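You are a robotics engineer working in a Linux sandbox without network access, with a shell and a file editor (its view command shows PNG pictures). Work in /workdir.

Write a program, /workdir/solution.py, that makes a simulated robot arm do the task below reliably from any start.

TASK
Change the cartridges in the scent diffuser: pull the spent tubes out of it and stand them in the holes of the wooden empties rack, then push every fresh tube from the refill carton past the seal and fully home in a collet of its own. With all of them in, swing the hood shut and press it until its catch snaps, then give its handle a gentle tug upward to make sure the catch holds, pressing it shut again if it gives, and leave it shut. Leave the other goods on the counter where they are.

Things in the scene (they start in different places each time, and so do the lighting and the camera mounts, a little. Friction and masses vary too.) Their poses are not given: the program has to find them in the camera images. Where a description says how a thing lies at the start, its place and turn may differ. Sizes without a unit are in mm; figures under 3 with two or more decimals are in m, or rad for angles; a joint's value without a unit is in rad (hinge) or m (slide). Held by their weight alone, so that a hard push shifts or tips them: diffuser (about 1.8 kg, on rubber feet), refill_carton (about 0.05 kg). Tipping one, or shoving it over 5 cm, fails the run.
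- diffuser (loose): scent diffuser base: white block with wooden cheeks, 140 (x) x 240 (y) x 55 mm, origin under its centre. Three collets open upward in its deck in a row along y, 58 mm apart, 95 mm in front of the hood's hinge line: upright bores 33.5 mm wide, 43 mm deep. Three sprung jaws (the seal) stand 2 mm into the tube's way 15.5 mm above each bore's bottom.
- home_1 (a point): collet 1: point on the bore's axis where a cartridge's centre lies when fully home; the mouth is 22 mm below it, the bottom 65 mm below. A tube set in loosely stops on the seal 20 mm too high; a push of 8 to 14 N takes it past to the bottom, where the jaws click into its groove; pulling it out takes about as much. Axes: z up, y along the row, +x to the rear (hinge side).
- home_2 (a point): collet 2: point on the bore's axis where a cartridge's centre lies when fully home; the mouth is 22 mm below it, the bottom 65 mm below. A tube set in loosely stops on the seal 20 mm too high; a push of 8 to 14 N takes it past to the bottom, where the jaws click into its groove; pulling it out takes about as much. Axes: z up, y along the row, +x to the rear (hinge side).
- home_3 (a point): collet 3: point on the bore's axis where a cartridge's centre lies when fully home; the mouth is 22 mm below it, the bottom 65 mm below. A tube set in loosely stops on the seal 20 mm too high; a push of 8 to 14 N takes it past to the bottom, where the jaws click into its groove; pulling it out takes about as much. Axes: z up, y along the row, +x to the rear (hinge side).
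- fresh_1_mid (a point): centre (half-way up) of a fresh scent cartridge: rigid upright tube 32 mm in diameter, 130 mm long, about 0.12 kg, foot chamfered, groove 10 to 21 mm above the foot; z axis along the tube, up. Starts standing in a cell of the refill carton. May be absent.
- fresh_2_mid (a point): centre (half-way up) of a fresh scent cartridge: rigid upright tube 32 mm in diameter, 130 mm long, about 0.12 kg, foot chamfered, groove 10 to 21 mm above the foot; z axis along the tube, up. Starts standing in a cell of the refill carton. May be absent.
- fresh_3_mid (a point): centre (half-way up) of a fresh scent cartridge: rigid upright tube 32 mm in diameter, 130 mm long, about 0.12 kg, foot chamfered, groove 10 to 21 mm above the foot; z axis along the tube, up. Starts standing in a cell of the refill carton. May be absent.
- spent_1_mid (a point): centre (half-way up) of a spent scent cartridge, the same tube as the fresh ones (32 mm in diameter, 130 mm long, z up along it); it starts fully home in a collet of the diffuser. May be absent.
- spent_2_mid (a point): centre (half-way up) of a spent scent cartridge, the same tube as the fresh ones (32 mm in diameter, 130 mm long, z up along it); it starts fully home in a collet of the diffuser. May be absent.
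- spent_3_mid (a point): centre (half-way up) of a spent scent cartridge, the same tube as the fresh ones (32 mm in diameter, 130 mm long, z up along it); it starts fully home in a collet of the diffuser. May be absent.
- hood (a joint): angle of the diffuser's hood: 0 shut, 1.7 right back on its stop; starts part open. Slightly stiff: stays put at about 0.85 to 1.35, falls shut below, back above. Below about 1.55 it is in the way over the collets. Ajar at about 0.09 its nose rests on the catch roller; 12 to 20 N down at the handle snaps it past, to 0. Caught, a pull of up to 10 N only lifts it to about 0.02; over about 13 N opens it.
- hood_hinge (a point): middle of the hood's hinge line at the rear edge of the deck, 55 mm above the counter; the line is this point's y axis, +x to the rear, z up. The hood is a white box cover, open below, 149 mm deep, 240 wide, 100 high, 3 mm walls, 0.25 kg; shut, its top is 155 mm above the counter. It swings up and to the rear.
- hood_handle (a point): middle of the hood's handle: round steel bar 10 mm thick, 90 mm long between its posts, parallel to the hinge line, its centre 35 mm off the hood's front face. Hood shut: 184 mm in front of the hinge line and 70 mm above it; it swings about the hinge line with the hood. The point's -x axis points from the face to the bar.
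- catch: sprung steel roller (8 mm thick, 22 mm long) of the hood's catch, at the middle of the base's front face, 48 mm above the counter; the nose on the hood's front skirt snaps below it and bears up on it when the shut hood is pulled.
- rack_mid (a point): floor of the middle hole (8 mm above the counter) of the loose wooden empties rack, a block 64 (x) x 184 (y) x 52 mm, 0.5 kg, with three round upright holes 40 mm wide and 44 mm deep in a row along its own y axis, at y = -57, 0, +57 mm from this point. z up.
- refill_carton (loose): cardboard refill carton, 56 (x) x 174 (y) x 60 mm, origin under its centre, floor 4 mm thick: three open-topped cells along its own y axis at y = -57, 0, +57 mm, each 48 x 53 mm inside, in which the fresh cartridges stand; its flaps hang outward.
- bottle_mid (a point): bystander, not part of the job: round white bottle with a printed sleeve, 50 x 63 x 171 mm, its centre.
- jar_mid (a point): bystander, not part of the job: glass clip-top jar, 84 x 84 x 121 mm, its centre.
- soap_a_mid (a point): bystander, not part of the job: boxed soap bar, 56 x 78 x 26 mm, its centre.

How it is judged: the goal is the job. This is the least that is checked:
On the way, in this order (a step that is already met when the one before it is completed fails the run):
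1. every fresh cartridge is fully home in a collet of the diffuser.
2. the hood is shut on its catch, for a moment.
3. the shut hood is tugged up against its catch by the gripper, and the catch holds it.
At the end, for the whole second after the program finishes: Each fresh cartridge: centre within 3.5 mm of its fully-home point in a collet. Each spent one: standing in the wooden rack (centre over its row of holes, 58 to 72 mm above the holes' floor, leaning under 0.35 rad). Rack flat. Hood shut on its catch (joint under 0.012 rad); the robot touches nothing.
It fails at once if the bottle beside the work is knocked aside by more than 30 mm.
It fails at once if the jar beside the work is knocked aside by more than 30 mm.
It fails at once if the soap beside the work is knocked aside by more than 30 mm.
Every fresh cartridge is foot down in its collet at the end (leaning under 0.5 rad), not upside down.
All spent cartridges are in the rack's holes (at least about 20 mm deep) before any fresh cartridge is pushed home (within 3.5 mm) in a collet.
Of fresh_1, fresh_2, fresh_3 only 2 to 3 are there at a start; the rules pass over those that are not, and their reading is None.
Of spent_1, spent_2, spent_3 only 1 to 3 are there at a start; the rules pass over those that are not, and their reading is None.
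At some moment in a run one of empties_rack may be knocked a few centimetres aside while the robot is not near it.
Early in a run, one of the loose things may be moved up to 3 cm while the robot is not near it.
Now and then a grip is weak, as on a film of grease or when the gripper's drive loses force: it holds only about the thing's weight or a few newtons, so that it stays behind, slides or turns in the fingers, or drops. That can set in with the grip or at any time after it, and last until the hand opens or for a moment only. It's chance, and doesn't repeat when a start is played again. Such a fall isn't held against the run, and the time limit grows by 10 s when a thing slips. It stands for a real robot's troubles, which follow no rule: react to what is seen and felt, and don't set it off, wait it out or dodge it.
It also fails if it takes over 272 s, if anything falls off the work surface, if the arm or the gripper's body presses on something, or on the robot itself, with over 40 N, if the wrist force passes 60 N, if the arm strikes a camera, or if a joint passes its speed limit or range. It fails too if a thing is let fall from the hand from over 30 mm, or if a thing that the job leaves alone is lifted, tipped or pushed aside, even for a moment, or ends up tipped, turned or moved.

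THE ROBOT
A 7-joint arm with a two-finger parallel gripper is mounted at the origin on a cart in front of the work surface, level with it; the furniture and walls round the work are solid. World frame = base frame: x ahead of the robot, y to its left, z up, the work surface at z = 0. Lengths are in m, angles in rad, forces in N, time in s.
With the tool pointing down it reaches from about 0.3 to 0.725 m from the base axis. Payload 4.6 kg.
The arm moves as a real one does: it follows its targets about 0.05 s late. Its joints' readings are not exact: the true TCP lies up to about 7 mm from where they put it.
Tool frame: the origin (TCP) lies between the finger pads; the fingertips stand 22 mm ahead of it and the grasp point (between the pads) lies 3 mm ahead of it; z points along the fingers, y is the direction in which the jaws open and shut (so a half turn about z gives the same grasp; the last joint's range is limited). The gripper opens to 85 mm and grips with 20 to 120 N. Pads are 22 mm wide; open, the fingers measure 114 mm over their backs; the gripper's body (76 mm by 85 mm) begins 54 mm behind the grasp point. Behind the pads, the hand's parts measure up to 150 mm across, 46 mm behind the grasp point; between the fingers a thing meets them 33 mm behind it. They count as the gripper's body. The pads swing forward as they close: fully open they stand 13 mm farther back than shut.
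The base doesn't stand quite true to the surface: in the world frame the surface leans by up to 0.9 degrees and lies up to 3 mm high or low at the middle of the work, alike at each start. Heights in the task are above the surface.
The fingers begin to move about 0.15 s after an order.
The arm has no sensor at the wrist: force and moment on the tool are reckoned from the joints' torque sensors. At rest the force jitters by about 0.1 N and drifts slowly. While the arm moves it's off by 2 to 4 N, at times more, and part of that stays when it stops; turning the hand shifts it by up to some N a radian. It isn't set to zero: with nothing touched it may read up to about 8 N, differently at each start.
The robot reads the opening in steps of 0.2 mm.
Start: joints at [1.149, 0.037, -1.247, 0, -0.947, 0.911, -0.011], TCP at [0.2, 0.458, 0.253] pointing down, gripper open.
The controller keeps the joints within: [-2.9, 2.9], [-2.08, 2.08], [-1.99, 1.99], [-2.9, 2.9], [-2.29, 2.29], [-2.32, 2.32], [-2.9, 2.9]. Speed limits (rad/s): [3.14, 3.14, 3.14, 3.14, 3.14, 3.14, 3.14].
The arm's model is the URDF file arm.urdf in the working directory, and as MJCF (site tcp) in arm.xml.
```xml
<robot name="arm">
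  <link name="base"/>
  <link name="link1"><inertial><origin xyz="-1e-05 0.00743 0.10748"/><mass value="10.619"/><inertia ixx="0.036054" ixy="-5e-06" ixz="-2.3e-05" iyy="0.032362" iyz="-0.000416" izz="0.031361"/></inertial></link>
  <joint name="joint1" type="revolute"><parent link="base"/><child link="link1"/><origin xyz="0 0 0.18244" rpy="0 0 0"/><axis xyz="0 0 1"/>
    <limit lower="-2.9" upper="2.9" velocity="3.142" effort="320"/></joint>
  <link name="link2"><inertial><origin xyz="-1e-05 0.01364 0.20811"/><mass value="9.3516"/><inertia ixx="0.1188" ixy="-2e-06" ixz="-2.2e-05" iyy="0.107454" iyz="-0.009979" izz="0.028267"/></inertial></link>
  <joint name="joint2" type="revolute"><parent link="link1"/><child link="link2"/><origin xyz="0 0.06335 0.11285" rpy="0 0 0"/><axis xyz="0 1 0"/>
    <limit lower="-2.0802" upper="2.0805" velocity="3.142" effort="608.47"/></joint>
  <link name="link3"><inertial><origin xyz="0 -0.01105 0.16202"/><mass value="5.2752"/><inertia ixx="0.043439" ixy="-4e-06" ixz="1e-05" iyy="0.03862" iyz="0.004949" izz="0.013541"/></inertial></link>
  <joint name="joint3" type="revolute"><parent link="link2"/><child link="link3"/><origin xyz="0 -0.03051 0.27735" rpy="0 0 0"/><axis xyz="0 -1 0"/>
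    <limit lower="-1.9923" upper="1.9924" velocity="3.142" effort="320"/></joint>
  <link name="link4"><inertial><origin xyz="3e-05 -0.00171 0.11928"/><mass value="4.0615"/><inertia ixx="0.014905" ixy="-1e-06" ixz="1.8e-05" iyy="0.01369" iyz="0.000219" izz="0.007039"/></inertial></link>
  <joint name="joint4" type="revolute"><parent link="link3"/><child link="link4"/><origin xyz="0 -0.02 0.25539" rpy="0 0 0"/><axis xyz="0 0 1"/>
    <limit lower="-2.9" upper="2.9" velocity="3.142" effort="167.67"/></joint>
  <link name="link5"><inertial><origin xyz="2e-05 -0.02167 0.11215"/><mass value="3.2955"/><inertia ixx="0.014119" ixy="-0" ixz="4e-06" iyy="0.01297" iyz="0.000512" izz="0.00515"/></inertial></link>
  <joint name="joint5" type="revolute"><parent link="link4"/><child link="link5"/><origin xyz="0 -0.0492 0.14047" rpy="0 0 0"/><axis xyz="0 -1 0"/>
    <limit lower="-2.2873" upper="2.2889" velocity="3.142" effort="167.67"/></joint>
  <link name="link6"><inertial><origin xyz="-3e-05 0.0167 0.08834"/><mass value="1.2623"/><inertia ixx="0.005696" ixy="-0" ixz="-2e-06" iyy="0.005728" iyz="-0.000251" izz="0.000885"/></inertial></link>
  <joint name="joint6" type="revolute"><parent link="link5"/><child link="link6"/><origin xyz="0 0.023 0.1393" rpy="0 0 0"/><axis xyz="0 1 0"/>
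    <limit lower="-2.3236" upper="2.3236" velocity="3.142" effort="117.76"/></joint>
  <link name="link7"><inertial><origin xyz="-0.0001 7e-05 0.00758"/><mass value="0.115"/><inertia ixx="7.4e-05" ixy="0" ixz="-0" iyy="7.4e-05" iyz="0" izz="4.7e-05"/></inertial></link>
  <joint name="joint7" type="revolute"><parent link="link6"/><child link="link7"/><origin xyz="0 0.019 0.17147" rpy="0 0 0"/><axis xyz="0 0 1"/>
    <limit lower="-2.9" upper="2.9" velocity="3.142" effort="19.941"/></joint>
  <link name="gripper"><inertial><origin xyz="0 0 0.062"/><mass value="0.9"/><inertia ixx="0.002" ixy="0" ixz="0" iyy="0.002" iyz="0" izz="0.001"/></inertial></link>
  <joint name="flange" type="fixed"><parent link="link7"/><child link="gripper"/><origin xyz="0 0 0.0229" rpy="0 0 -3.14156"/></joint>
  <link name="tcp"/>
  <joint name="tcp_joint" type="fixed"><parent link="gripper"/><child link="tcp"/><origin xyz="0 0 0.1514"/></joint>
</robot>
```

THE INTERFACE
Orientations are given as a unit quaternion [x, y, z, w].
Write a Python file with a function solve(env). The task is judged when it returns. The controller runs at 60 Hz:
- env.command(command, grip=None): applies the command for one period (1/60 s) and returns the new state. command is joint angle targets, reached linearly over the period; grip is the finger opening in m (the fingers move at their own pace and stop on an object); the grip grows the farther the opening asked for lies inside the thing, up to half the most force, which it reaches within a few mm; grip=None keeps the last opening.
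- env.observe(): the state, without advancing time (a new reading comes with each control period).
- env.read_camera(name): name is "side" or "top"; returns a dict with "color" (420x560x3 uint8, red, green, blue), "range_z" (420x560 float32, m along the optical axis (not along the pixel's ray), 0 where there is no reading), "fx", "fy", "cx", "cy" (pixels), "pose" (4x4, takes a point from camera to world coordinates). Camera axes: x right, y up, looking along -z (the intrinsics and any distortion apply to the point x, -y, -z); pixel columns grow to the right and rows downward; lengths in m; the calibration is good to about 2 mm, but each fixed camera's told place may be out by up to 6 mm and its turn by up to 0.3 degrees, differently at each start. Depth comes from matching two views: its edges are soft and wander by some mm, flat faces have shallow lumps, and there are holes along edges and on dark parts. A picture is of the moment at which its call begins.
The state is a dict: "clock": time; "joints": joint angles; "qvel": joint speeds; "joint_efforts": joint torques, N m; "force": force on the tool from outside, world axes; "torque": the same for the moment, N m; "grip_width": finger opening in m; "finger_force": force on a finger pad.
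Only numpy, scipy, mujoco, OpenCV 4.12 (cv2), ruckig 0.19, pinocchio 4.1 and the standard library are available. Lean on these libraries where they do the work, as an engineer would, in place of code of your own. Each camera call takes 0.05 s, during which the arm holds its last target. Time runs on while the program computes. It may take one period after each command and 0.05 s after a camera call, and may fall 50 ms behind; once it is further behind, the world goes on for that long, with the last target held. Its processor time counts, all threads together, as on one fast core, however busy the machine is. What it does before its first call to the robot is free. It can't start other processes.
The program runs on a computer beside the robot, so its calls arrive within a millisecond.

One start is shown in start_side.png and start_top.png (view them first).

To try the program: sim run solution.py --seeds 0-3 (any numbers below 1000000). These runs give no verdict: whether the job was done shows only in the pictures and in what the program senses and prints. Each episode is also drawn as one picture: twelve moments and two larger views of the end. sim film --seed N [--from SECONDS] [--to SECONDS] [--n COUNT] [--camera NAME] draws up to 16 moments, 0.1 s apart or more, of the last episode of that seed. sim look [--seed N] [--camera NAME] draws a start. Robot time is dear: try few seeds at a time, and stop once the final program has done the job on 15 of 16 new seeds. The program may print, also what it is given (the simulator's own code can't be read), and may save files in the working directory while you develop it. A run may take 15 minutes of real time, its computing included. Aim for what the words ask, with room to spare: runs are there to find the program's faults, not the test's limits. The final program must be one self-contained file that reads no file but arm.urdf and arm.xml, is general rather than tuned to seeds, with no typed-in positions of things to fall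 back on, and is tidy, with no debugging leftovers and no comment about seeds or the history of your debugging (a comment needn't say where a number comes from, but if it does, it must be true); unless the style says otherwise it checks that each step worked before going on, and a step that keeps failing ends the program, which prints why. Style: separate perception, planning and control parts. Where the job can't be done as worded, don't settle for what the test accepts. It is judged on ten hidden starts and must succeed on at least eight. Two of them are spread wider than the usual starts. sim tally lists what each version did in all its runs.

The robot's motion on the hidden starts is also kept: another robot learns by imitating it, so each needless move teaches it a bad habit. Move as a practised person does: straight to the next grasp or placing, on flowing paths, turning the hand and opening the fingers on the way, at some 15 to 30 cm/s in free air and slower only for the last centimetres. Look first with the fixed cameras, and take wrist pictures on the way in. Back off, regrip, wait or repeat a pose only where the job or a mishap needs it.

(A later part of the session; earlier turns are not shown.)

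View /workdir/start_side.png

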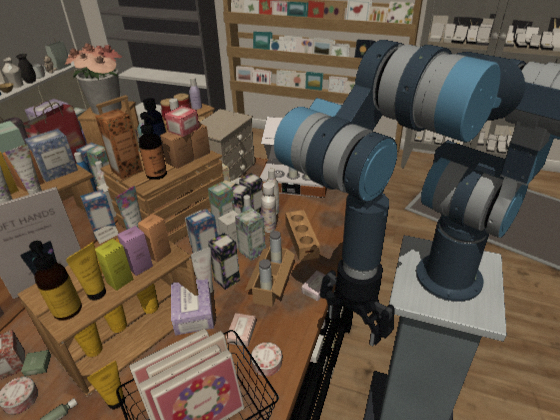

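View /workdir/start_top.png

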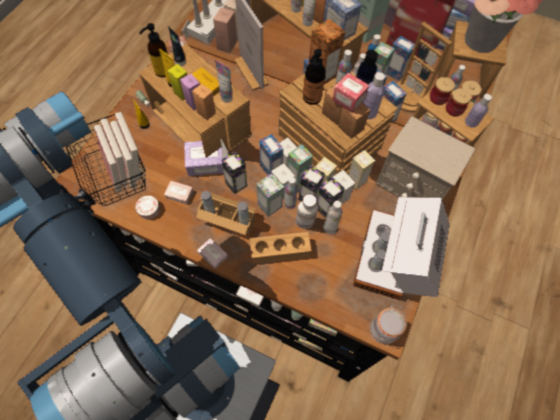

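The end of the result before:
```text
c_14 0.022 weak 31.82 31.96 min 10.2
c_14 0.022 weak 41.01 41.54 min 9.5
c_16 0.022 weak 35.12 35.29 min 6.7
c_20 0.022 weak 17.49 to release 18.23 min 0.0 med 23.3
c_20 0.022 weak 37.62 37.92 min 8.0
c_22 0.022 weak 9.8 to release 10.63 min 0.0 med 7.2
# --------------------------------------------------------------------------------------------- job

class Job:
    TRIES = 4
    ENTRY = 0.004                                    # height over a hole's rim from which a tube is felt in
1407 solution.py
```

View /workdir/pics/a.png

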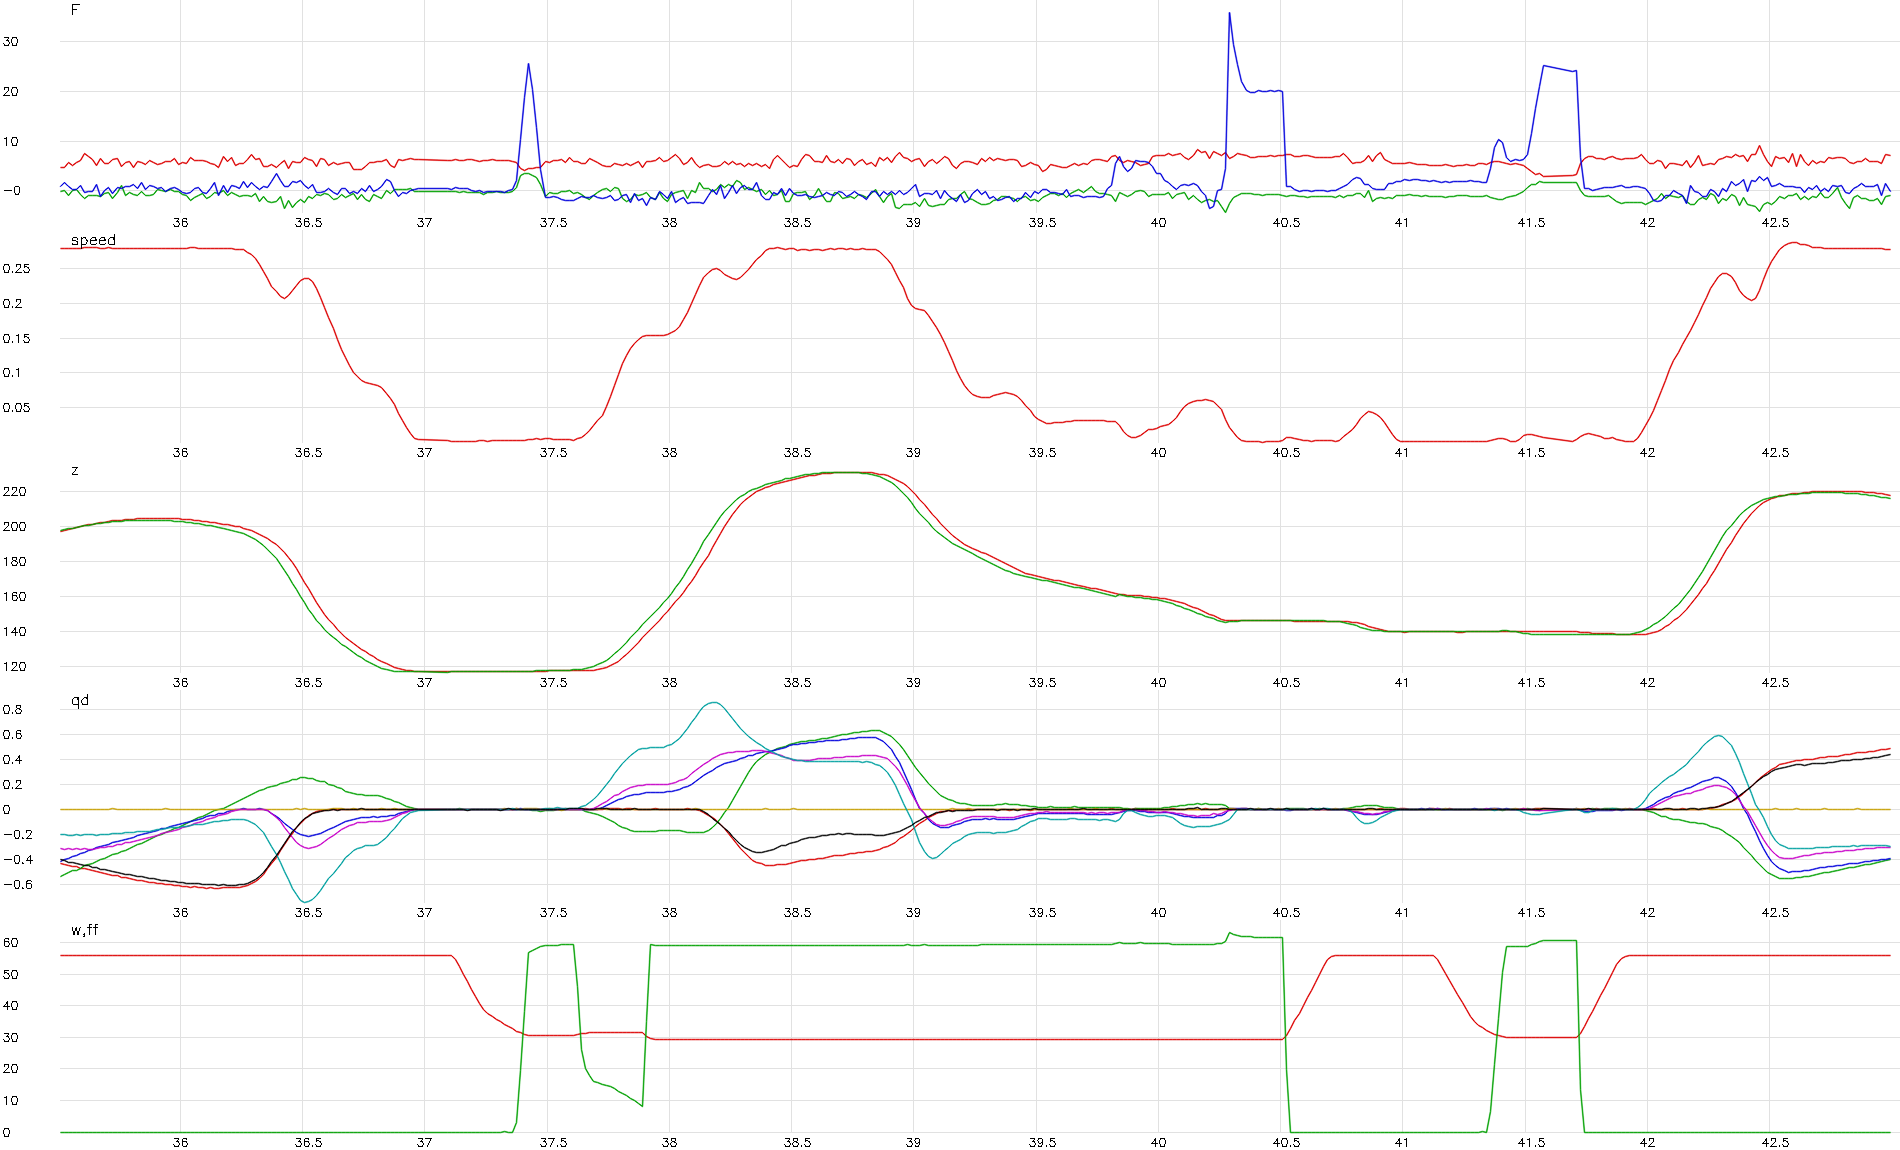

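```bash
cd /workdir; cp solution.py v1.py; python - <<'E'
import ed
from ed import *
# ---- geometry
rep('''def shifted(pose, offset):''','''def hand_pose(position, axes, heading):
    """The inverse of tool_axes, with the heading nearest to a given one."""
    side = np.cross(-UP, axes[:, 2])
    lean = side * np.arccos(np.clip(-axes[2, 2], -1, 1)) / max(np.linalg.norm(side), 1e-9)
    jaws = rotation(-lean) @ axes[:, 1]
    turn = np.arctan2(jaws[1], jaws[0]) - heading
    return np.r_[position, heading + (turn + np.pi) % (2 * np.pi) - np.pi, lean[:2]]


def shifted(pose, offset):''')
rep('''        **{f"fresh{cell}"''','''        "stray": [0.02, 0.02],                   # a dropped tube
        **{f"fresh{cell}"''')
rep('''CARTON_OUTLINE =''','''RACK_TOP = np.vstack([box_corners((-0.025, 0.025), np.linspace(-0.085, 0.085, 18), (RACK_Z,)),
                      box_corners((-0.012, 0, 0.012), (-0.085, -0.0285, 0.0285, 0.085), (RACK_Z,))])
RACK_SURROUND = rectangle(0.05, 0.11, RACK_Z)[::2, 0]
CARTON_OUTLINE =''')
rep('''    def above(self, points):''','''    def covered(self, corners, margin=3):
        """The pixels taken up by a convex thing, and a margin round them."""
        hull = cv2.convexHull(np.rint(self.project(corners)).astype(np.int32))
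        mask = cv2.fillConvexPoly(np.zeros(self.depth.shape, np.uint8), hull, 1)
        return cv2.dilate(mask, np.ones((2 * margin + 1,) * 2)) > 0

    def arm_mask(self):
        cloud, joints = self.cloud(), self.belief.arm.skeleton(self.joints)
        high = cloud[..., 2] > 0.2
        bones = np.linspace(joints[:-1], joints[1:], 4).reshape(-1, 3)
        mask = np.zeros(self.depth.shape, np.uint8)
        mask[high] = np.min([((cloud[high][:, :2] - bone[:2]) ** 2).sum(1) for bone in bones], 0) < 0.13 ** 2
        return cv2.dilate(mask, np.ones((13, 13))) > 0

    def above(self, points):''')
rep('''def evenly(mask):''','''def is_grey(colour):
    return colour.min(-1) > 0.72 * colour.max(-1)


def tube_corners(foot):
    return foot + box_corners((-0.014, 0.014), (-0.014, 0.014), (0.04, TUBE_LENGTH))


def evenly(mask):''')
rep('tinted = colour.min(-1) < 0.72 * colour.max(-1)','tinted = ~is_grey(colour)')
rep('''        self.side_eye = None
''','''        self.side_eye = None
        self.first = None           # the first picture from above
        self.stray_floor = None     # height at which a dropped tube stands, if there is one
''')
rep('self.side_eye = side.eye','self.side_eye, self.first = side.eye, top')
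cut('    def standing_tubes','    # The first look','''    def stray_foot(self):
        return np.r_[self.belief["stray"], self.stray_floor]

    def standing_tubes(self):
        return ([self.collet(i) for i in self.loaded] + [self.hole(i) for i in self.racked]
                + [self.fresh_foot(cell) for cell in self.fresh] + ([] if self.stray_floor is None else [self.stray_foot()]))

''')
cut('    def _find_carton','    def _register','''    @staticmethod
    def _caps(top, z):
        """For each place on the plan, how much it looks like the cap of a tube at height z."""
        pixels = top.project(Plan.level(z))
        height, grey = top.sample(top.height, pixels), is_grey(top.sample(top.colour, pixels))
        raised = height - cv2.morphologyEx(height, cv2.MORPH_OPEN, Plan.disc(0.03))
        caps = grey * np.clip(1.5 - abs(height - z + 0.004) / 0.02, 0, 1) * np.clip(raised / 0.04, 0, 1)
        return cv2.blur(caps.astype(np.float32), (3, 3))

    @staticmethod
    def _tube_near(top, caps, foot, reach):
        """The foot of a tube that stands within reach of a guess, or None."""
        shifts = shift_grid(reach, 0.002)
        evidence = caps[Plan.cells(foot + shifts)]
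        best = (top.score_shifted(standing_tube_outline(foot, top.eye), shifts) + 0.4 * evidence).argmax()
        return foot + shifts[best] if evidence[best] > 0.4 else None

    def _find_carton(self, top, cardboard):
        taken = Plan.footprint(to_counter(self.belief["rack"], box_corners((-0.04, 0.04), (-0.1, 0.1), (0,))))
        taken |= Plan.footprint(to_counter(self.belief["diffuser"], box_corners((-0.07, 0.1), (-0.13, 0.13), (0,))))
        caps = self._caps(top, CARTON_FLOOR + TUBE_LENGTH) * ~taken
        _, *pose = Plan.match([(cardboard * ~taken, carton_template), (caps, cells_template)],
                              0.14, np.arange(0, np.pi, np.pi / 24))[0]
        for cell, xy in enumerate(ROW):
            foot = self._tube_near(top, caps, to_counter(pose, (*xy, CARTON_FLOOR)), 0.018)
            if foot is not None:
                self.fresh.add(cell)
                self.belief.reset(f"fresh{cell}", foot[:2])
                self._align_fresh(top, cell)
        if len(self.fresh) < 2:
            raise Failure("the carton with the fresh cartridges was not found")
        self.belief.reset("carton", self._search([top], lambda p, _: to_counter(p, CARTON_OUTLINE), pose, 0.012, 0.16)[1])

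''')
cut('''        def covered(corners, margin):''','''        cloud, diffuser = top''')
cut('''        known += [foot + box''','''        self.clutter = np.zeros''','''        known += [tube_corners(self.fresh_foot(cell)) for cell in self.fresh] + [tube_corners(self.collet(i)) for i in range(3)]
        hood = top.covered(on_hood(diffuser, np.vstack([HOOD_CORNERS, HANDLE_CORNERS])))
        skip = hood | top.arm_mask() | (top.depth == 0)
        for corners in known:
            skip |= top.covered(corners) & (cloud[..., 2] < corners[:, 2].max() + 0.02)
''')
cut('    def see_rack','    def see_diffuser','''    def see_rack(self, pictures):
        """Follow the rack; returns whether the pictures show where it is."""
        moved = self._moved_to(pictures, self._rack_outline, self.belief["rack"], 0.07, 0.4)
        if moved is not None:
            print("the rack has been moved")
            self.belief.reset("rack", moved)
        seen = [p.align(lambda: to_counter(self.belief["rack"], RACK_OUTLINE), ["rack"]) for p in pictures]
        return any(seen) or self._rack_in_place(pictures[0])

    def _rack_in_place(self, picture):
        """In the arm's shadow the rack's edges fade, but depth still tells whether it is about where it was."""
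        shifts = shift_grid(0.06, 0.005)
        top, around = (picture.above(to_counter(self.belief["rack"], points) + shifts[:, None])
                       for points in (RACK_TOP, RACK_SURROUND))
        scores = (np.where(top > 0.025, 0.5, np.exp(-(top / 0.014) ** 2)).mean(1)
                  + np.where(around > 0.025, 0.5, np.clip(-around / 0.02, 0, 1)).mean(1))
        return scores[np.linalg.norm(shifts, axis=1) < 0.011].max() > max(1.35, scores.max() - 0.11)

''')
rep('''    def feel_foot(''','''    def find_stray(self, top):
        """The (foot, head) of a dropped tube: a grey thing that was not there at the start and is no known one."""
        new = is_grey(top.colour) & (np.linalg.norm(top.colour - self.first.colour, axis=-1) > 20)
        new &= (top.height > 0.008) & (top.height < 0.18) & ~top.arm_mask() & ~self.first.arm_mask()
        diffuser = self.belief["diffuser"]
        new &= ~top.covered(on_hood(diffuser, np.vstack([HOOD_CORNERS, HANDLE_CORNERS])), 2)
        deck = top.covered(to_counter(diffuser, box_corners((-0.07, 0.07), (-0.12, 0.12), (0, DECK_Z))), 2)
        new &= np.where(deck, top.height > DECK_Z + 0.012, top.height > self.first.height - 0.06)
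        new &= deck | (top.height > self.first.height + 0.006) | ~is_grey(self.first.colour)
        for foot in self.standing_tubes():
            new &= ~top.covered(tube_corners(foot), 2)
        new = cv2.morphologyEx(new.astype(np.uint8), cv2.MORPH_OPEN, np.ones((3, 3)))
        count, labels, stats, _ = cv2.connectedComponentsWithStats(cv2.morphologyEx(new, cv2.MORPH_CLOSE, np.ones((5, 5))))
        areas = stats[1:, cv2.CC_STAT_AREA]
        if count < 2 or areas.max() < 70:
            return None
        blob = labels == 1 + areas.argmax()
        if np.percentile(top.height[blob], 90) > 0.105:
            return self._standing_stray(top, blob)
        return self._lying_stray(top, blob)

    def _standing_stray(self, top, blob):
        highest = blob & (top.height > np.percentile(top.height[blob], 75))
        guess = np.r_[np.median(top.cloud_at(TUBE_LENGTH)[highest], 0)[:2], 0.0]
        cells = to_counter(self.belief["carton"], [(*xy, CARTON_FLOOR) for xy in ROW])
        for seat in [*cells, *map(self.hole, range(3))]:
            if np.linalg.norm((seat - guess)[:2]) < 0.025:
                guess[2] = seat[2]
        foot = self._tube_near(top, self._caps(top, guess[2] + TUBE_LENGTH), guess, 0.016)
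        return None if foot is None else (foot, foot + TUBE_LENGTH * UP)

    def _lying_stray(self, top, blob):
        points = top.cloud()[blob & (top.depth > 0)]
        along = np.linalg.svd(points[:, :2] - points[:, :2].mean(0), full_matrices=False)[2][0]
        slope, surface = np.polyfit((points[:, :2] - points[:, :2].mean(0)) @ along, points[:, 2], 1)
        # One end may be propped on something.
        heights = np.maximum(surface - 0.004 + slope * TUBE_LENGTH / 2 * np.array([-1, 1]), TUBE_RADIUS)
        if heights.max() < TUBE_RADIUS + 0.016:
            heights[:] = TUBE_RADIUS
        rise = np.clip(heights[1] - heights[0], -0.09, 0.09)
        half = np.array([np.sqrt(TUBE_LENGTH ** 2 - rise ** 2), 0, rise]) / 2

        def ends(pose):
            return to_counter(pose, heights.mean() * UP + [-half, half])

        def outline(pose, picture):
            a, b = ends(pose)
            axis = unit(b - a)
            across = TUBE_RADIUS * unit(np.cross(axis, picture.eye - a))
            sides = cylinder_outline(a, axis, picture.eye, sides=[(TUBE_RADIUS, 0.005, TUBE_LENGTH - 0.003)])
            return np.vstack([sides[::2]] + [line(end - 0.8 * across, end + 0.8 * across, 0.003) for end in (a, b)])

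        centre = top.cloud_at(heights.mean())[blob].mean(0)
        fit, pose = self._search([top], outline, [*centre[:2], np.arctan2(along[1], along[0])], 0.02, 0.2, 0.002)
        if fit < 0.3:
            return None
        a, b = ends(pose)
        facing = TUBE_RADIUS * unit(np.cross(np.cross(b - a, top.eye - a), b - a))
        shade = top.sample(top.colour, top.project(np.linspace(a, b, 66) + facing)).mean(-1)
        # The foot is the end with the wide dark band.
        dark_a, dark_b = (s[4:10].mean() / s[13:20].mean() for s in (shade, shade[::-1]))
        return (a, b) if dark_a < dark_b else (b, a)

    def see_stray(self, pictures, foot):
        """Take note of a dropped tube that stands near foot."""
        self.stray_floor = foot[2]
        _, found = self._search(pictures, lambda xy, p: standing_tube_outline(np.r_[xy, foot[2]], p.eye),
                                foot[:2], 0.006, 0, 0.0015)
        self.belief.reset("stray", found)

    def free_spots(self, top):
        """Places with bare counter all round."""
        bare = (abs(top.above(Plan.level(0.0))) < 0.012).astype(np.uint8)
        return Plan.XY[::4, ::4][cv2.erode(bare, Plan.disc(0.04))[::4, ::4] > 0]

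    def feel_foot(''')
# ---- planning
cut('''    @staticmethod
    def clearances''','''    @staticmethod
    def _headings''','''    @staticmethod
    def clearances(heights, poses, opening):
        """Least distance from the nearly upright hand to the height map, for each of some poses at about one place."""
        near = (heights > 0.07) & (abs(Plan.XY - poses[0][:2]) < 0.13).all(-1)
        points = np.vstack([np.c_[Plan.XY[near], heights[near]], np.zeros(3)])
        half = opening / 2
        # Fingers, their roots, knuckles, outer links and body: half width, half span, reach ahead of the TCP.
        parts = np.array([(0.011, half + 0.0145, 0.022), (0.014, half + 0.024, -0.006), (0.02, half + 0.033, -0.02),
                          (0.02, 0.071, -0.052), (0.038, 0.043, -0.051)])
        result = []
        for pose in poses:
            x, y, z = ((points - pose[:3]) @ tool_axes(pose)).T
            gaps = np.maximum(np.stack([abs(x), abs(y), z])[None] - parts[:, :, None], 0)
            result.append(np.sqrt((gaps ** 2).sum(1).min()))
        return np.array(result)

    def leaning_clearance(self, columns, pose):
        """The same for a hand that leans far over, wrist included; columns are the map's (x, y, height)."""
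        centres = pose[:3] + self.BALLS[:, :3] @ tool_axes(pose).T
        gaps = centres[:, None] - columns
        gaps[..., 2] = np.maximum(gaps[..., 2], 0)
        return (np.sqrt((gaps ** 2).sum(-1).min(1)) - self.BALLS[:, 3]).min()

''')
rep('''    BAR_AHEAD = 0.005           # of the TCP, when the handle is held
''','''    BAR_AHEAD = 0.005           # of the TCP, when the handle is held
    # The hand, open for a tube, and the wrist as balls: centre in the tool frame, radius.
    BALLS = np.array([(0, side * y, z, r) for side in (-1, 1) for y, z, r in
                      ((0.033, 0.008, 0.012), (0.042, -0.028, 0.02), (0.05, -0.068, 0.022))]
                     + [(0, 0, z, 0.044) for z in (-0.085, -0.125, -0.175, -0.225)] + [(0, 0, -0.346, 0.13)])
''')
rep('''    def route(self''','''    def reachable(self, q, corners):
        """The joints at the end of a polyline of poses, or None if the arm cannot follow it with room to spare."""
        arm = self.belief.arm
        for a, b in zip(corners, corners[1:]):
            for pose in np.linspace(a, b, 3 + int(np.linalg.norm((b - a) * Path.METRIC) / 0.02)):
                q, before = self.belief.joints_for(q, pose), q
                wrist = arm.skeleton(q)[5:7]
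                if (np.linalg.norm(self.belief.hand(q)[0] - pose[:3]) > 0.002 or abs(q - before).max() > 0.25
                        or (abs(q) > arm.model.jnt_range[:, 1] - 0.1).any()
                        or np.linalg.norm(wrist[:, :2], axis=1).min() < 0.22 or wrist[:, 2].min() < 0.2):
                    return None
        return q

    def standing_up(self, q, start, foot, head, spots):
        """Paths (to the grip, from it to a free spot, where that is) for standing up a tube that lies.

        The hand takes the tube leaning toward its head, and turns a quarter turn to lean the other way."""
        heights, axis = self.heights(), unit(head - foot)
        tall = cv2.dilate(heights, Plan.disc(0.005))[::2, ::2]
        columns = np.c_[Plan.XY[::2, ::2][tall > 0.02], tall[tall > 0.02]]
        overhead = cv2.dilate(heights, np.ones((55, 55)))
        jaws, level = unit(np.cross(UP, axis)), unit(axis * [1, 1, 0])
        upright = rotation(unit(np.cross(axis, UP)) * np.arccos(axis[2]))
        spots = spots[abs(np.linalg.norm(spots, axis=1) - 0.5) < 0.13]
        grips = []
        for lean in (0.8, 0.6, 0.4):
            for from_head in (0.025, 0.045, 0.065):
                for side in (jaws, -jaws):
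                    forward = -np.sin(lean) * level - np.cos(lean) * UP
                    axes = np.c_[np.cross(side, forward), side, forward]
                    pose = hand_pose(head - from_head * axis - 0.011 / np.cos(lean) * forward, axes, start[3])
                    gap = self.leaning_clearance(columns, pose)
                    grips.append((200 * max(0.008 - gap, 0) - lean + 3 * from_head + 0.1 * abs(pose[3] - start[3]), gap, pose))
        for _, gap, grip in sorted(grips, key=lambda g: g[0]):
            approach = self.route(start, np.zeros(3), grip, (0.18 - grip[2]) * UP)
            q_grip = self.reachable(q, approach[np.r_[0, 1:42:5, 42]]) if gap > -0.002 else None
            if q_grip is None:
                continue
            offset = (foot - grip[:3]) @ tool_axes(grip)
            places = [(np.linalg.norm(spot - grip[:2]) + 0.06 * abs(turn), spot, turn)
                      for spot in spots for turn in np.arange(-3, 3.1, 0.5)]
            for _, spot, turn in sorted(places, key=lambda p: p[0])[:400:2]:
                axes = rot_z(turn) @ upright @ tool_axes(grip)
                place = hand_pose(np.r_[spot, 0.006] - axes @ offset, axes, grip[3] + turn)
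                if self.leaning_clearance(columns, place) < 0.015:
                    continue
                z = max(overhead[Plan.cells(np.linspace(grip, place, 10))].max() + 0.12, 0.17)
                carry = np.array([grip, np.r_[grip[:2], z, grip[3:]], np.r_[place[:2], z, place[3:]], place])
                if self.reachable(q_grip, carry) is not None:
                    return approach, carry, np.r_[spot, 0.0]
        return None

    def route(self''')
# ---- control
rep('''def beyond(''','''class WeakGrip(Mishap):
    """The tube slides in the fingers while it is still in its hole."""


def beyond(''')
cut('''        position, axes = self.belief.hand(self.q)
        side =''','''        return self.pose

    def actual''','''        self.pose = hand_pose(*self.belief.hand(self.q), self.pose[3])
''')
rep('''        self.held_width = None
        self.forces''','''        self.held_width = None          # opening at which a tube was gripped, while one is held
        self.slid = False               # whether that tube has been felt to slide
        self.forces''')
rep('''        if self.held_width is not None and self.state["grip_width"] < self.held_width - 0.004:
            self.held_width = None
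            raise LostGrip("the tube slipped out of the fingers")
''','''        if self.held_width is not None:
            # The pads tilt inward as a tube slides toward their tips.
            narrower = self.held_width - self.state["grip_width"]
            self.slid |= self.state["finger_force"] < 45 or narrower > 0.0007
            if narrower > 0.005:
                self.held_width = None
                raise LostGrip("the tube slipped out of the fingers")
''')
cut('    def follow(','    def close_on(','''    def follow(self, path, opening=None, in_hole=0.0):
        """Run along a path, setting the fingers once under way.

        Over the first `in_hole` of the way larger forces are allowed, and a tube that slides ends the move."""
        index, rate, last = 0.0, 1.0, len(path.way) - 1
        while True:
            way = np.interp(index, np.arange(last + 1), path.way)
            if opening is not None and way > min(0.06, path.way[-1] / 3):
                self.opening = opening
            try:
                self.step(path.at(index))
            except LostGrip:
                for index in index + np.cumsum(np.linspace(rate, 0, 15)):
                    self.step(path.at(index))
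                raise
            if np.linalg.norm(self.force() - np.median(self.forces, 0)) > (35 if way < in_hole else 13):
                self.stop()
                raise Bump("the hand met something")
            if self.slid and way < in_hole:
                raise WeakGrip("the grip is weak")
            if index >= last:
                return
            # A tube that has slid hangs lower than is known, so the end of the way is taken slowly.
            if self.slid and path.end_speed and path.way[-1] - way < 0.07:
                rate = max(rate - 0.04, 0.4)
            index = min(index + rate, last)

''')
cut('    def braking_from','def upper_hull','''    def at(self, period):
        return self._at([period], np.arange(len(self.poses)), self.poses)[0]


''')
rep('self.way = timing(way, limit, end_speed)','self.way, self.end_speed = timing(way, limit, end_speed), end_speed')
rep('+ 0.0008 * others','+ 0.001 * others')
rep('''            if calm >= (4 if self.state["finger_force"] > 15 else 20):
                break
''','''            if calm >= (4 if self.state["finger_force"] > 15 else 20):
                break
        self.forces = deque([rest] * 10, maxlen=self.forces.maxlen)
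''')
rep('''    def set_fingers(self, opening):
        self.held_width, self.opening = None, opening
''','''    def grip_tube(self, doubt):
        if not self.close_on(2 * TUBE_RADIUS, self.TUBE_SQUEEZE, doubt):
            return False
        self.held_width, self.slid = self.state["grip_width"], False
        return True

    def set_fingers(self, opening):
        self.held_width, self.slid, self.opening = None, False, opening
''')
rep('''    JOINT_STEP = 2.2 * DT
''','''    JOINT_STEP = 2.2 * DT
    TUBE_SQUEEZE, HANDLE_SQUEEZE = 0.022, 0.0083     # openings asked for while holding
''')
cut('    def lower(','class HandleHold','''    def lower(self, floor, speeds, push, overrun, snug=0.0, rest=None):
        """Lower the held tube, sliding down chamfers, until it bears the force `push`.

        floor is the TCP's height when the tube is expected to stand, and speeds are (heights over it, speeds).
        Within `snug` of the floor the hand yields sideways to the bore. Returns the height left over the floor,
        or None if nothing had stopped the hand at `overrun` below it."""
        rest = np.median(self.forces, 0) if rest is None else rest
        trail, touched_at, speed = deque(maxlen=6), np.inf, None
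        for _ in range(600):
            force, height = self.force() - rest, self.actual()[2] - floor
            trail.append(height)
            if force[2] > 0.85 * push and len(trail) == trail.maxlen and trail[0] - height < 0.0005:
                return height
            if height < -overrun:
                return None
            pose, limit = self.pose.copy(), min(np.interp(height, *speeds), 0.025 if self.slid else 1)
            if force[2] > 3.5:
                if height < touched_at - 0.002:
                    pose[2] = max(pose[2], floor + height - 0.0006)
                touched_at = height
                speed = min(limit, 0.0012 * (push - force[2]))
            else:
                speed = limit if speed is None else min(limit, max(speed, 0.008) + 0.25 * DT)
            if force[2] > 2.5 or height < snug:
                pose[:2] += np.clip(self.YIELD * beyond(force[:2], 1.2), -0.03, 0.03) * DT
            pose[2] -= speed * DT
            self.step(pose)
        raise Bump("the tube does not settle")


''')
i=ed.s.index('class Job:');j=ed.s.index('def solve(')
ed.s=ed.s[:i]+'''class Job:
    TRIES = 4
    ENTRY = 0.004                   # height over a hole's rim from which a tube is felt in
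    TUBE_OPENING, HANDLE_OPENING = 0.056, 0.036
    RACK_DEPTH, COLLET_DEPTH = RACK_Z - RACK_FLOOR, DECK_Z - COLLET_FLOOR
    # Heights over the floor, and the speeds there.
    RACK_SPEEDS = [0.006, 0.016, 0.034, 0.040], [0.016, 0.08, 0.08, 0.035]
    COLLET_SPEEDS = [0.003, 0.008, 0.022, 0.028, 0.035, 0.039], [0.02, 0.035, 0.035, 0.05, 0.05, 0.03]
    GENTLY = [0.0], [0.018]
    HOME_PUSH = 22                  # N, well over what the seal takes

    def __init__(self, env, arm):
        self.belief = Belief(arm)
        self.see = Perception(env, self.belief)
        self.plan = Planner(self.see)
        self.hand = Controller(env, self.belief)
        self.lookout = self.hand.pose   # where the arm hides nothing from the top camera
        self.way_out = np.zeros(3)      # the straight move that frees the hand from where it is
        self.source = None              # the hand's pose at the hole from which it is about to lift a tube
        self.touched = False            # whether the arm has been tied to the diffuser by touch

    def run(self):
        self.see.survey()
        self.attempt("opening the hood", self.open_hood)
        if not self.see.loaded:
            raise Failure("no spent cartridge is seen in the diffuser")
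        while self.see.loaded:
            if self.attempt("gripping a spent cartridge", self.take_spent):
                self.attempt("standing a spent cartridge in the rack", self.to_rack)
        while self.see.fresh:
            self.attempt("gripping a fresh cartridge", self.take_fresh)
            self.attempt("pushing a fresh cartridge home", self.to_collet)
        self.attempt("shutting the hood", self.shut_hood)
        print(f"done: {len(self.see.racked)} taken out, {len(self.see.loaded)} put in, hood shut and tested")

    def attempt(self, name, step):
        for tries in range(self.TRIES):
            try:
                return step(tries > 0)
            except LostGrip as mishap:
                print(f"{name}: {mishap}")
                self.source = None
                self.back_off()
            except WeakGrip as mishap:
                print(f"{name}: {mishap}")
            except Mishap as mishap:
                print(f"{name}: {mishap}")
                self.back_off()
        raise Failure(f"{name} failed {self.TRIES} times")

    def back_off(self):
        """Draw the hand back, letting go of anything but a tube, and look at everything again."""
        hand, see = self.hand, self.see
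        if hand.held_width is None:
            hand.set_fingers(min(max(hand.opening, hand.state["grip_width"] + 0.024), 0.07))
            hand.finish_opening()
        hand.draw_back(0.05)
        self.way_out, self.source = np.zeros(3), None
        pictures = see.take("side", "top")
        see.see_hand(pictures[:1])
        see.see_hood(pictures)
        see.see_diffuser(pictures)
        see.see_rack(pictures)
        see.see_carton(pictures)

    def travel(self, goal, way_in, opening=None, in_hole=0.0, **pace):
        hang = None if self.hand.held_width is None else self.belief["held"][1]
        corners = self.plan.route(self.hand.here(), self.way_out, goal, way_in, hang)
        self.way_out = np.zeros(3)
        self.hand.follow(Path(corners, **pace), opening, in_hole)

    # The hood.

    def take_handle(self, look):
        grip = self.plan.handle_grip(self.hand.pose[3], self.HANDLE_OPENING)

        def target():
            angle = min(self.belief["diffuser"][3], HOOD_OPEN - 0.015)
            return angle, grip(angle), -tool_axes(grip(angle))[:, 2]

        angle, pose, back = target()
        if look:
            self.travel(shifted(pose, 0.05 * back), 0.005 * back, self.HANDLE_OPENING)
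            pictures = self.see.take("side", "top")
            self.see.see_hand(pictures[:1])
            self.see.see_diffuser(pictures)
            angle, pose, back = target()
            self.hand.follow(Path([self.hand.here(), shifted(pose, 0.035 * back), pose], 0.006, slow_end=[(0.02, 0.07)]))
        else:
            self.travel(pose, 0.06 * back, self.HANDLE_OPENING, slow_end=[(0.02, 0.07)])
        rest = self.hand.force(8)
        if not self.hand.close_on(0.010, self.hand.HANDLE_SQUEEZE, 0.003):
            raise Mishap("the fingers missed the handle")
        return HandleHold(self.hand, grip, angle, rest)

    def open_hood(self, again):
        hand, see = self.hand, self.see
        if again and self.belief["diffuser"][3] > 1.6:
            pictures = see.take("side", "top")
        else:
            self.take_handle(look=not again).swing(HOOD_OPEN - 0.055)
            hand.set_fingers(self.HANDLE_OPENING)
            pictures = see.take("side", "top")
            see.see_hand(pictures[:1])
            self.way_out = -0.04 * tool_axes(hand.pose)[:, 2]
        if see.see_hood(pictures) < 1.55:
            raise Mishap("the hood is not fully open")
        see.check_collets(pictures)
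        hand.finish_opening()
        # From here the hood falls back onto its stop.
        self.belief.reset("diffuser", HOOD_OPEN, 3)

    def shut_hood(self, _):
        hold = self.take_handle(look=False)
        if hold.angle > 0.2:
            if not hold.swing(0.14, end_speed=0.035) and hold.angle > 0.2:
                raise Mishap("something is in the hood's way")
            hold.rest = np.median(self.hand.forces, 0)
        for _ in range(2):
            if not hold.press():
                raise Mishap("the handle slid in the fingers")
            if hold.tug():
                break
            print("the handle came up under the tug")
        else:
            raise Mishap("the catch does not hold")
        self.hand.set_fingers(self.HANDLE_OPENING - 0.004)
        self.hand.finish_opening()
        self.hand.draw_back(0.06)
        if self.see.see_hood(self.see.take("side", "top")) > 0.05:
            raise Mishap("the hood is ajar")

    # Taking hold of a cartridge.

    def choose(self, seats, opening, toward, facing_camera=False):
        """The (name, hand pose) of the seat that leaves the hand most room and lies nearest a place."""
        grips = {name: self.plan.tube_grip(seat, self.hand.pose[3], opening, facing_camera) for name, seat in seats.items()}
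        name = min(grips, key=lambda n: grips[n][0] + 3 * np.linalg.norm(grips[n][1][:2] - toward[:2]))
        return name, grips[name][1]

    def pick(self, pose, opening, doubt, look, depth):
        """Grip the tube that stands `depth` deep in a hole; look(pictures) is called as the fingers start to close."""
        hand = self.hand
        self.travel(pose, 0.075 * UP, opening, slow_end=[(0.015, 0.09)], slow_start=[(0.01, 0.1)])
        hand.set_fingers(2 * TUBE_RADIUS + 2 * doubt + 0.002)
        look(self.see.take("side", "top"))
        if not hand.grip_tube(doubt):
            raise Mishap("the fingers missed the tube")
        self.belief.reset("held", [0.0, HANG])
        self.source, self.way_out = hand.pose, (depth + 0.04) * UP

    def take_spent(self, again):
        see = self.see
        if again:
            see.check_collets(see.take("side", "top"))
        if not see.loaded:
            return False
        if len(see.racked) == len(ROW):
            raise Failure("the rack is full, yet a tube is seen in the diffuser")
        opening, doubt = (self.TUBE_OPENING, 0.003) if self.touched else (self.TUBE_OPENING + 0.008, 0.008)
        collet, pose = self.choose({i: see.collet(i) for i in see.loaded}, opening, self.belief["rack"], facing_camera=True)
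        self.pick(pose, opening, doubt, see.see_rack, self.COLLET_DEPTH)
        see.feel_foot(self.hand.state["joints"], lambda: see.collet(collet), "diffuser", [0.0007, 0.0009, 0.0005])
        see.loaded.discard(collet)
        self.touched = True
        return True

    def take_fresh(self, _):
        see = self.see
        cell, pose = self.choose({c: see.fresh_foot(c) for c in see.fresh}, self.TUBE_OPENING, self.belief["diffuser"])
        self.pick(pose, self.TUBE_OPENING, 0.003, see.see_hand, CARTON_Z - CARTON_FLOOR)
        see.feel_foot(self.hand.state["joints"], lambda: see.fresh_foot(cell), f"fresh{cell}", [0.0007, 0.1, 0.0005])
        see.fresh.discard(cell)

    def carry(self, goal, way_in, sealed=False, **pace):
        """Take the held tube to goal(); if it slides while still in its hole, set it back and grip it anew."""
        hand, way_out = self.hand, self.way_out
        lift = [(0.008, 0.03), (0.04, 0.12)] if sealed else [(0.04, 0.15)]
        for _ in range(self.TRIES):
            try:
                self.way_out = way_out
                self.travel(goal(), way_in, in_hole=0.0 if self.source is None else 0.038, slow_start=lift, **pace)
                self.source = None
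                return
            except WeakGrip:
                print("the grip is weak: taking a new one")
            hand.stop()
            hand.held_width = None
            hand.lower(self.source[2], self.GENTLY, push=5, overrun=0.0)
            hand.set_fingers(2 * TUBE_RADIUS + 0.012)
            hand.finish_opening()
            # A tube set back in a collet may stand higher, on the seal.
            higher = 0.006 if sealed else 0.0
            hand.follow(Path([hand.here(), shifted(self.source, higher * UP)]))
            if not hand.grip_tube(0.002):
                raise LostGrip("the fingers missed the tube")
            self.belief.reset("held", HANG + higher, 1)
        raise Failure("the grip stays weak")

    # Placing a cartridge.

    def over(self, seat, pose, height):
        """The hand pose, turned as in pose, that holds the tube's foot at a height over seat."""
        return np.r_[seat + height * UP - tool_axes(pose) @ self.belief.foot_in_hand(), pose[3:]]

    def insert(self, entry, depth, speeds, push, overrun, snug, pitch):
        """Lower the held tube from entry into a hole, feeling round for the hole if it lands on the rim.

        Returns whether the tube has borne the push, and has not slid instead."""
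        hand, rest = self.hand, None
        floor = entry[2] - depth - self.ENTRY
        x, y = tool_axes(entry)[:, :2].T
        for angle in np.radians([0, 180, 240, 300, 60, 120, 0]):
            try:
                left = hand.lower(floor, speeds, push, overrun, snug, rest)
            except LostGrip:
                if hand.pose[2] - floor > depth:
                    raise
                return False
            if left is None or left < depth - 0.007:
                return left is not None
            print("the tube landed on the rim")
            raised = shifted(hand.pose, 0.004 * UP)
            beside = shifted(entry, pitch * (np.cos(angle) * x + np.sin(angle) * y))
            hand.follow(Path([hand.pose, raised, np.r_[beside[:2], raised[2:]]], 0.001), firmly=True)
            rest = hand.force(4)
            speeds = speeds[0], np.minimum(speeds[1], 0.02)
        raise Mishap("the tube finds no hole")

    def to_rack(self, _):
        see, hand, depth = self.see, self.hand, self.RACK_DEPTH
        if hand.held_width is None and not self.retrieve(spent=True):
            return

        def choose_hole():
            return self.choose({i: see.hole(i) for i in range(3) if i not in see.racked}, self.TUBE_OPENING - 0.006, came_from)

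        came_from = shifted(hand.here(), self.way_out)
        hole, pose = choose_hole()
        # The rack may have been knocked aside, so it is looked at once more, from over the tubes in it.
        height = TUBE_LENGTH + 0.015 if see.racked else depth + 0.04
        self.carry(lambda: self.over(see.hole(hole), pose, height), 0.01 * UP, sealed=True)
        before, pictures = see.hole(hole), see.take("side")
        see.see_hand(pictures)
        if not see.see_rack(pictures):
            print("the rack is not where it was: making way for the cameras")
            self.travel(np.r_[came_from[:2], max(came_from[2], 0.22), pose[3:]], np.zeros(3))
            if not see.see_rack(see.take("side", "top")):
                raise Mishap("the rack is not seen")
        if np.linalg.norm(see.hole(hole) - before) > 0.008:
            hole, pose = choose_hole()
        entry = self.over(see.hole(hole), pose, depth + self.ENTRY)
        self.approach(entry, lambda: self.travel(entry, 0.025 * UP, slow_end=[(0.015, 0.07)], end_speed=0.035))
        stands = self.insert(entry, depth, self.RACK_SPEEDS, push=5, overrun=0.025, snug=0.0, pitch=0.009)
        if stands and not hand.slid:
            see.feel_foot(hand.state["joints"], lambda: see.hole(hole), "rack", [0.004, 0.004, 0.001])
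        see.racked.add(hole)
        hand.set_fingers(self.TUBE_OPENING - 0.006)
        pictures = see.take("top", "side")
        see.see_hand(pictures[:1])
        see.check_collets(pictures[:1])
        see.see_carton(pictures)
        hand.finish_opening()
        self.way_out = 0.055 * UP

    def approach(self, entry, move):
        """Make a move that ends at entry; a tube that hangs low may touch down a little before."""
        try:
            move()
        except Bump:
            gap = self.hand.pose - entry
            if np.linalg.norm(gap[:2]) > 0.005 or gap[2] > 0.035:
                raise

    def to_collet(self, _):
        see, hand, depth = self.see, self.hand, self.COLLET_DEPTH
        if hand.held_width is None and not self.retrieve(spent=False):
            return
        free = {i: see.collet(i) for i in range(3) if i not in see.loaded}
        # The far collets are filled first, so that no tube has to be lifted over another.
        collet, pose = self.choose(free, self.TUBE_OPENING, 2 * self.belief["diffuser"][:2] - hand.pose[:2], facing_camera=True)

        def entry():
            return self.over(see.collet(collet), pose, depth + self.ENTRY)

        self.approach(entry(), lambda: self.carry(entry, 0.055 * UP, slow_end=[(0.02, 0.06)], end_speed=0.03))
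        if not self.insert(entry(), depth, self.COLLET_SPEEDS, self.HOME_PUSH, overrun=0.006, snug=depth - 0.001, pitch=0.006):
            self.push_home(collet)
        elif not hand.slid:
            see.feel_foot(hand.state["joints"], lambda: see.collet(collet), "diffuser", [0.0008, 0.0008, 0.001])
        self.leave_collet(collet)

    def leave_collet(self, collet):
        see, hand = self.see, self.hand
        see.loaded.add(collet)
        hand.set_fingers(self.TUBE_OPENING)
        pictures = see.take("side", "top")
        see.see_hand(pictures[:1])
        see.see_carton(pictures)
        hand.finish_opening()
        self.way_out = 0.055 * UP

    def push_home(self, collet):
        """Take a new grip on a tube that may still stand on the seal, and push it down."""
        hand = self.hand
        floor = self.see.collet(collet)[2] + HANG - 0.004
        for _ in range(self.TRIES):
            print("the tube is not known to be home: pushing it with a new grip")
            hand.set_fingers(2 * TUBE_RADIUS + 0.016)
            hand.finish_opening()
            hand.follow(Path([hand.here(), np.r_[hand.pose[:2], floor + 0.02, hand.pose[3:]]]))
            if hand.close_on(2 * TUBE_RADIUS, hand.TUBE_SQUEEZE, 0.002):
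                if hand.lower(floor, ([0.0], [0.022]), self.HOME_PUSH, 0.006, self.COLLET_DEPTH) is not None:
                    return
        raise Failure("a fresh cartridge does not go home")

    # A dropped cartridge.

    def retrieve(self, spent):
        """Find a dropped tube and grip it again. Returns False if it has landed where it was to go."""
        see, hand = self.see, self.hand
        see.stray_floor = None
        self.travel(self.lookout, np.zeros(3), self.TUBE_OPENING)
        top, = see.take("top")
        see.see_rack([top])
        see.see_carton([top])
        known = set(see.loaded)
        see.check_collets([top])
        caught, see.loaded = see.loaded - known, known
        if caught:
            collet = caught.pop()
            foot, depth = see.collet(collet) + 0.007 * UP, self.COLLET_DEPTH
            if not spent:
                see.loaded.add(collet)
                pose = self.plan.tube_grip(see.collet(collet), hand.pose[3], self.TUBE_OPENING, True)[1]
                self.travel(shifted(pose, 0.016 * UP), 0.075 * UP, slow_end=[(0.015, 0.09)])
                self.push_home(collet)
                self.leave_collet(collet)
                return False
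            self.belief.reset("stray", foot[:2])
            see.stray_floor = foot[2]
        else:
            tube = see.find_stray(top)
            if tube is None:
                raise Failure("the dropped tube is not seen")
            foot, head = tube
            holes = [i for i in range(3) if np.linalg.norm(see.hole(i) - foot) < 0.012]
            if head[2] - foot[2] < 0.1:
                foot = self.stand_up(foot, head, see.free_spots(top))
                see.see_stray(see.take("side", "top"), foot)
            elif spent and holes:
                see.racked.update(holes)
                return False
            else:
                see.see_stray([top], foot)
            depth = CARTON_Z if foot[2] else 0.0
        _, pose = self.choose({"stray": see.stray_foot()}, self.TUBE_OPENING + 0.008, hand.pose)
        self.pick(pose, self.TUBE_OPENING + 0.008, 0.005, see.see_hand, depth)
        see.feel_foot(hand.state["joints"], see.stray_foot, "stray", [0.0007, 0.1, 0.0005])
        see.stray_floor = None
        return True

    def stand_up(self, foot, head, spots):
        """Pick up a tube that lies, and stand it on the counter; returns where."""
        hand = self.hand
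        plan = self.plan.standing_up(hand.q, hand.here(), foot, head, spots)
        if plan is None:
            raise Failure("the dropped tube lies where the hand cannot stand it up")
        approach, carry, spot = plan
        hand.follow(Path(approach, slow_end=[(0.03, 0.05)]), self.TUBE_OPENING - 0.004)
        if not hand.close_on(2 * TUBE_RADIUS, hand.TUBE_SQUEEZE, 0.004):
            raise Mishap("the fingers missed the dropped tube")
        carry[0] = hand.here()
        hand.follow(Path(carry, slow_start=[(0.02, 0.08)], slow_end=[(0.02, 0.05)], end_speed=0.018), firmly=True)
        holds = hand.state["finger_force"] > 5
        if not holds or hand.lower(carry[-1][2] - 0.006, self.GENTLY, push=5, overrun=0.02) is None:
            raise Mishap("the dropped tube slipped again")
        hand.set_fingers(self.TUBE_OPENING + 0.008)
        hand.finish_opening()
        hand.draw_back(0.06)
        return spot


'''+ed.s[j:]
rep('''    def follow(self, path, opening=None, in_hole=0.0):''','''    def follow(self, path, opening=None, in_hole=0.0, firmly=False):''')
rep('''        Over the first `in_hole` of the way larger forces are allowed, and a tube that slides ends the move."""''','''        Over the first `in_hole` of the way a tube that slides ends the move. There, and at the start of
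        a move made `firmly`, larger forces are allowed."""''')
rep('(35 if way < in_hole else 13)','(35 if way < max(in_hole, 0.02 * firmly) else 13)')
rep('''    def close_on(''','''    def draw_back(self, distance):
        start = self.here()
        self.follow(Path([start, shifted(start, -distance * tool_axes(start)[:, 2])], slow_start=[(0.015, 0.08)]), firmly=True)

    def close_on(''')
rep('''            except LostGrip as mishap:
                print(f"{name}: {mishap}")
                self.source = None
                self.back_off()
            except WeakGrip as mishap:
                print(f"{name}: {mishap}")
''','')
save()
E
cat > v.py <<'E'
from off import *
import glob,io,contextlib
# survey on every start seen so far
for s in range(23):
    e=start(s) if s<16 else Fake(pickle.load(open(f'data/c_{s}.pkl','rb'))['pics'])
    P=S.Perception(e,S.Belief(S.Arm()))
    try:P.survey();print(s,P.fresh,P.loaded,end=' | ')
    except S.Failure as f:print(s,f)
print()
# things moved: start from a wrong belief and see whether it is put right
rng=np.random.default_rng(0);res={}
for f in sorted(glob.glob('data/[bc]_*.pkl')):
    if f.endswith('c_18.pkl'):continue
    r=L(f[5:-4]);LK=list(looks(r))
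    def trial(i,kind):
        P,ps,t=list(looks(r))[i];b=P.belief;a=rng.uniform(0,6.28);d=rng.uniform(.008,.03)*np.array([np.cos(a),np.sin(a)]);w=rng.uniform(-.12,.12)
        if kind=='diffuser': get=lambda:np.array([P.collet(0),P.collet(2)]);true=get();b.x[b.index['diffuser'][:3]]+=[*d,w];fn=P.see_diffuser
        elif kind=='rack': get=lambda:np.array([P.hole(0),P.hole(2)]);true=get();b.x[b.index['rack']]+=[*(2*d),2*w];fn=P.see_rack
        else:
            get=lambda:np.array([P.fresh_foot(c) for c in P.fresh]);true=get();c0=b['carton'][:2];b.x[b.index['carton']]+=[*d,w];fn=P.see_carton
            for c in P.fresh: k=b.index[f'fresh{c}'];b.x[k]=c0+d+S.rot_z(w)[:2,:2]@(b.x[k]-c0)
        t0=time.process_time()
        with contextlib.redirect_stdout(io.StringIO()): ok=fn(ps)
        res.setdefault((kind,i if kind!='x' else 0),[]).append((f[5:-4],round(abs(get()-true).max()*1e3,1),ok,round(time.process_time()-t0,2)))
    trial(1,'diffuser');trial(1,'diffuser');trial(2,'carton')
    k=[i for i,(P,ps,t) in enumerate(LK) if i>1 and ps[0].name=='top']
    if k: trial(k[0],'carton');trial(k[0]-1,'rack')
for k,v in res.items(): print(k,len(v),'median',np.median([x[1] for x in v]),'cpu',np.median([x[3] for x in v]),'bad',[x[:3] for x in v if x[1]>3])
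E
sed -i 's/b.x=n\[2\].copy();b.cov=n\[3\].copy();P=/fill(b,n);P=/' off.py; cat >> off.py <<'E'
def fill(b,n):
    I=np.arange(len(b.x)) if len(n[2])==len(b.x) else np.setdiff1d(np.arange(len(b.x)),b.index['stray'])
    b.x[I]=n[2];b.cov[np.ix_(I,I)]=n[3]
E
OMP_NUM_THREADS=1 python v.py
```

```text
0 {0, 1, 2} {0, 2} | 1 {0, 1} {0, 1, 2} | 2 {0, 1, 2} {0, 2} | 3 {0, 1, 2} {0, 1, 2} | 4 {0, 2} {0, 2} | 5 {0, 1, 2} {1} | 6 {0, 2} {2} | 7 {0, 1, 2} {0, 1, 2} | 8 {0, 1} {1, 2} | 9 {1, 2} {0, 1} | 10 {0, 1, 2} {1} | 11 {0, 2} {0, 1, 2} | 12 {0, 1, 2} {2} | 13 {1, 2} {2} | 14 {0, 1, 2} {0, 1, 2} | 15 {0, 1, 2} {1} | 16 {0, 1, 2} {0, 2} | 17 {0, 1, 2} {0, 1} | 18 {0, 2} {0, 1, 2} | 19 {0, 1, 2} {0, 1, 2} | 20 {0, 2} {0, 1, 2} | 21 {0, 1, 2} {0, 2} | 22 {0, 1, 2} {0} | 
('diffuser', 1) 38 median 0.8 cpu 0.2 bad [('c_20', np.float64(7.7), None), ('c_20', np.float64(7.8), None)]
('carton', 2) 19 median 2.6 cpu 0.29 bad [('b_7', np.float64(8.3), None), ('c_12', np.float64(5.0), None), ('c_14', np.float64(5.4), None), ('c_15', np.float64(7.9), None), ('c_20', np.float64(4.6), None), ('c_21', np.float64(29.8), None), ('c_22', np.float64(5.4), None)]
('carton', 4) 17 median 0.9 cpu 0.28 bad [('b_3', np.float64(4.2), None), ('b_8', np.float64(3.1), None), ('c_11', np.float64(7.1), None)]
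('rack', 3) 17 median 0.5 cpu 0.21 bad [('b_10', np.float64(16.7), np.False_), ('b_6', np.float64(41.8), True), ('c_12', np.float64(29.4), True)]
('carton', 5) 1 median 0.5 cpu 0.28 bad []
('rack', 4) 1 median 0.2 cpu 0.2 bad []
```

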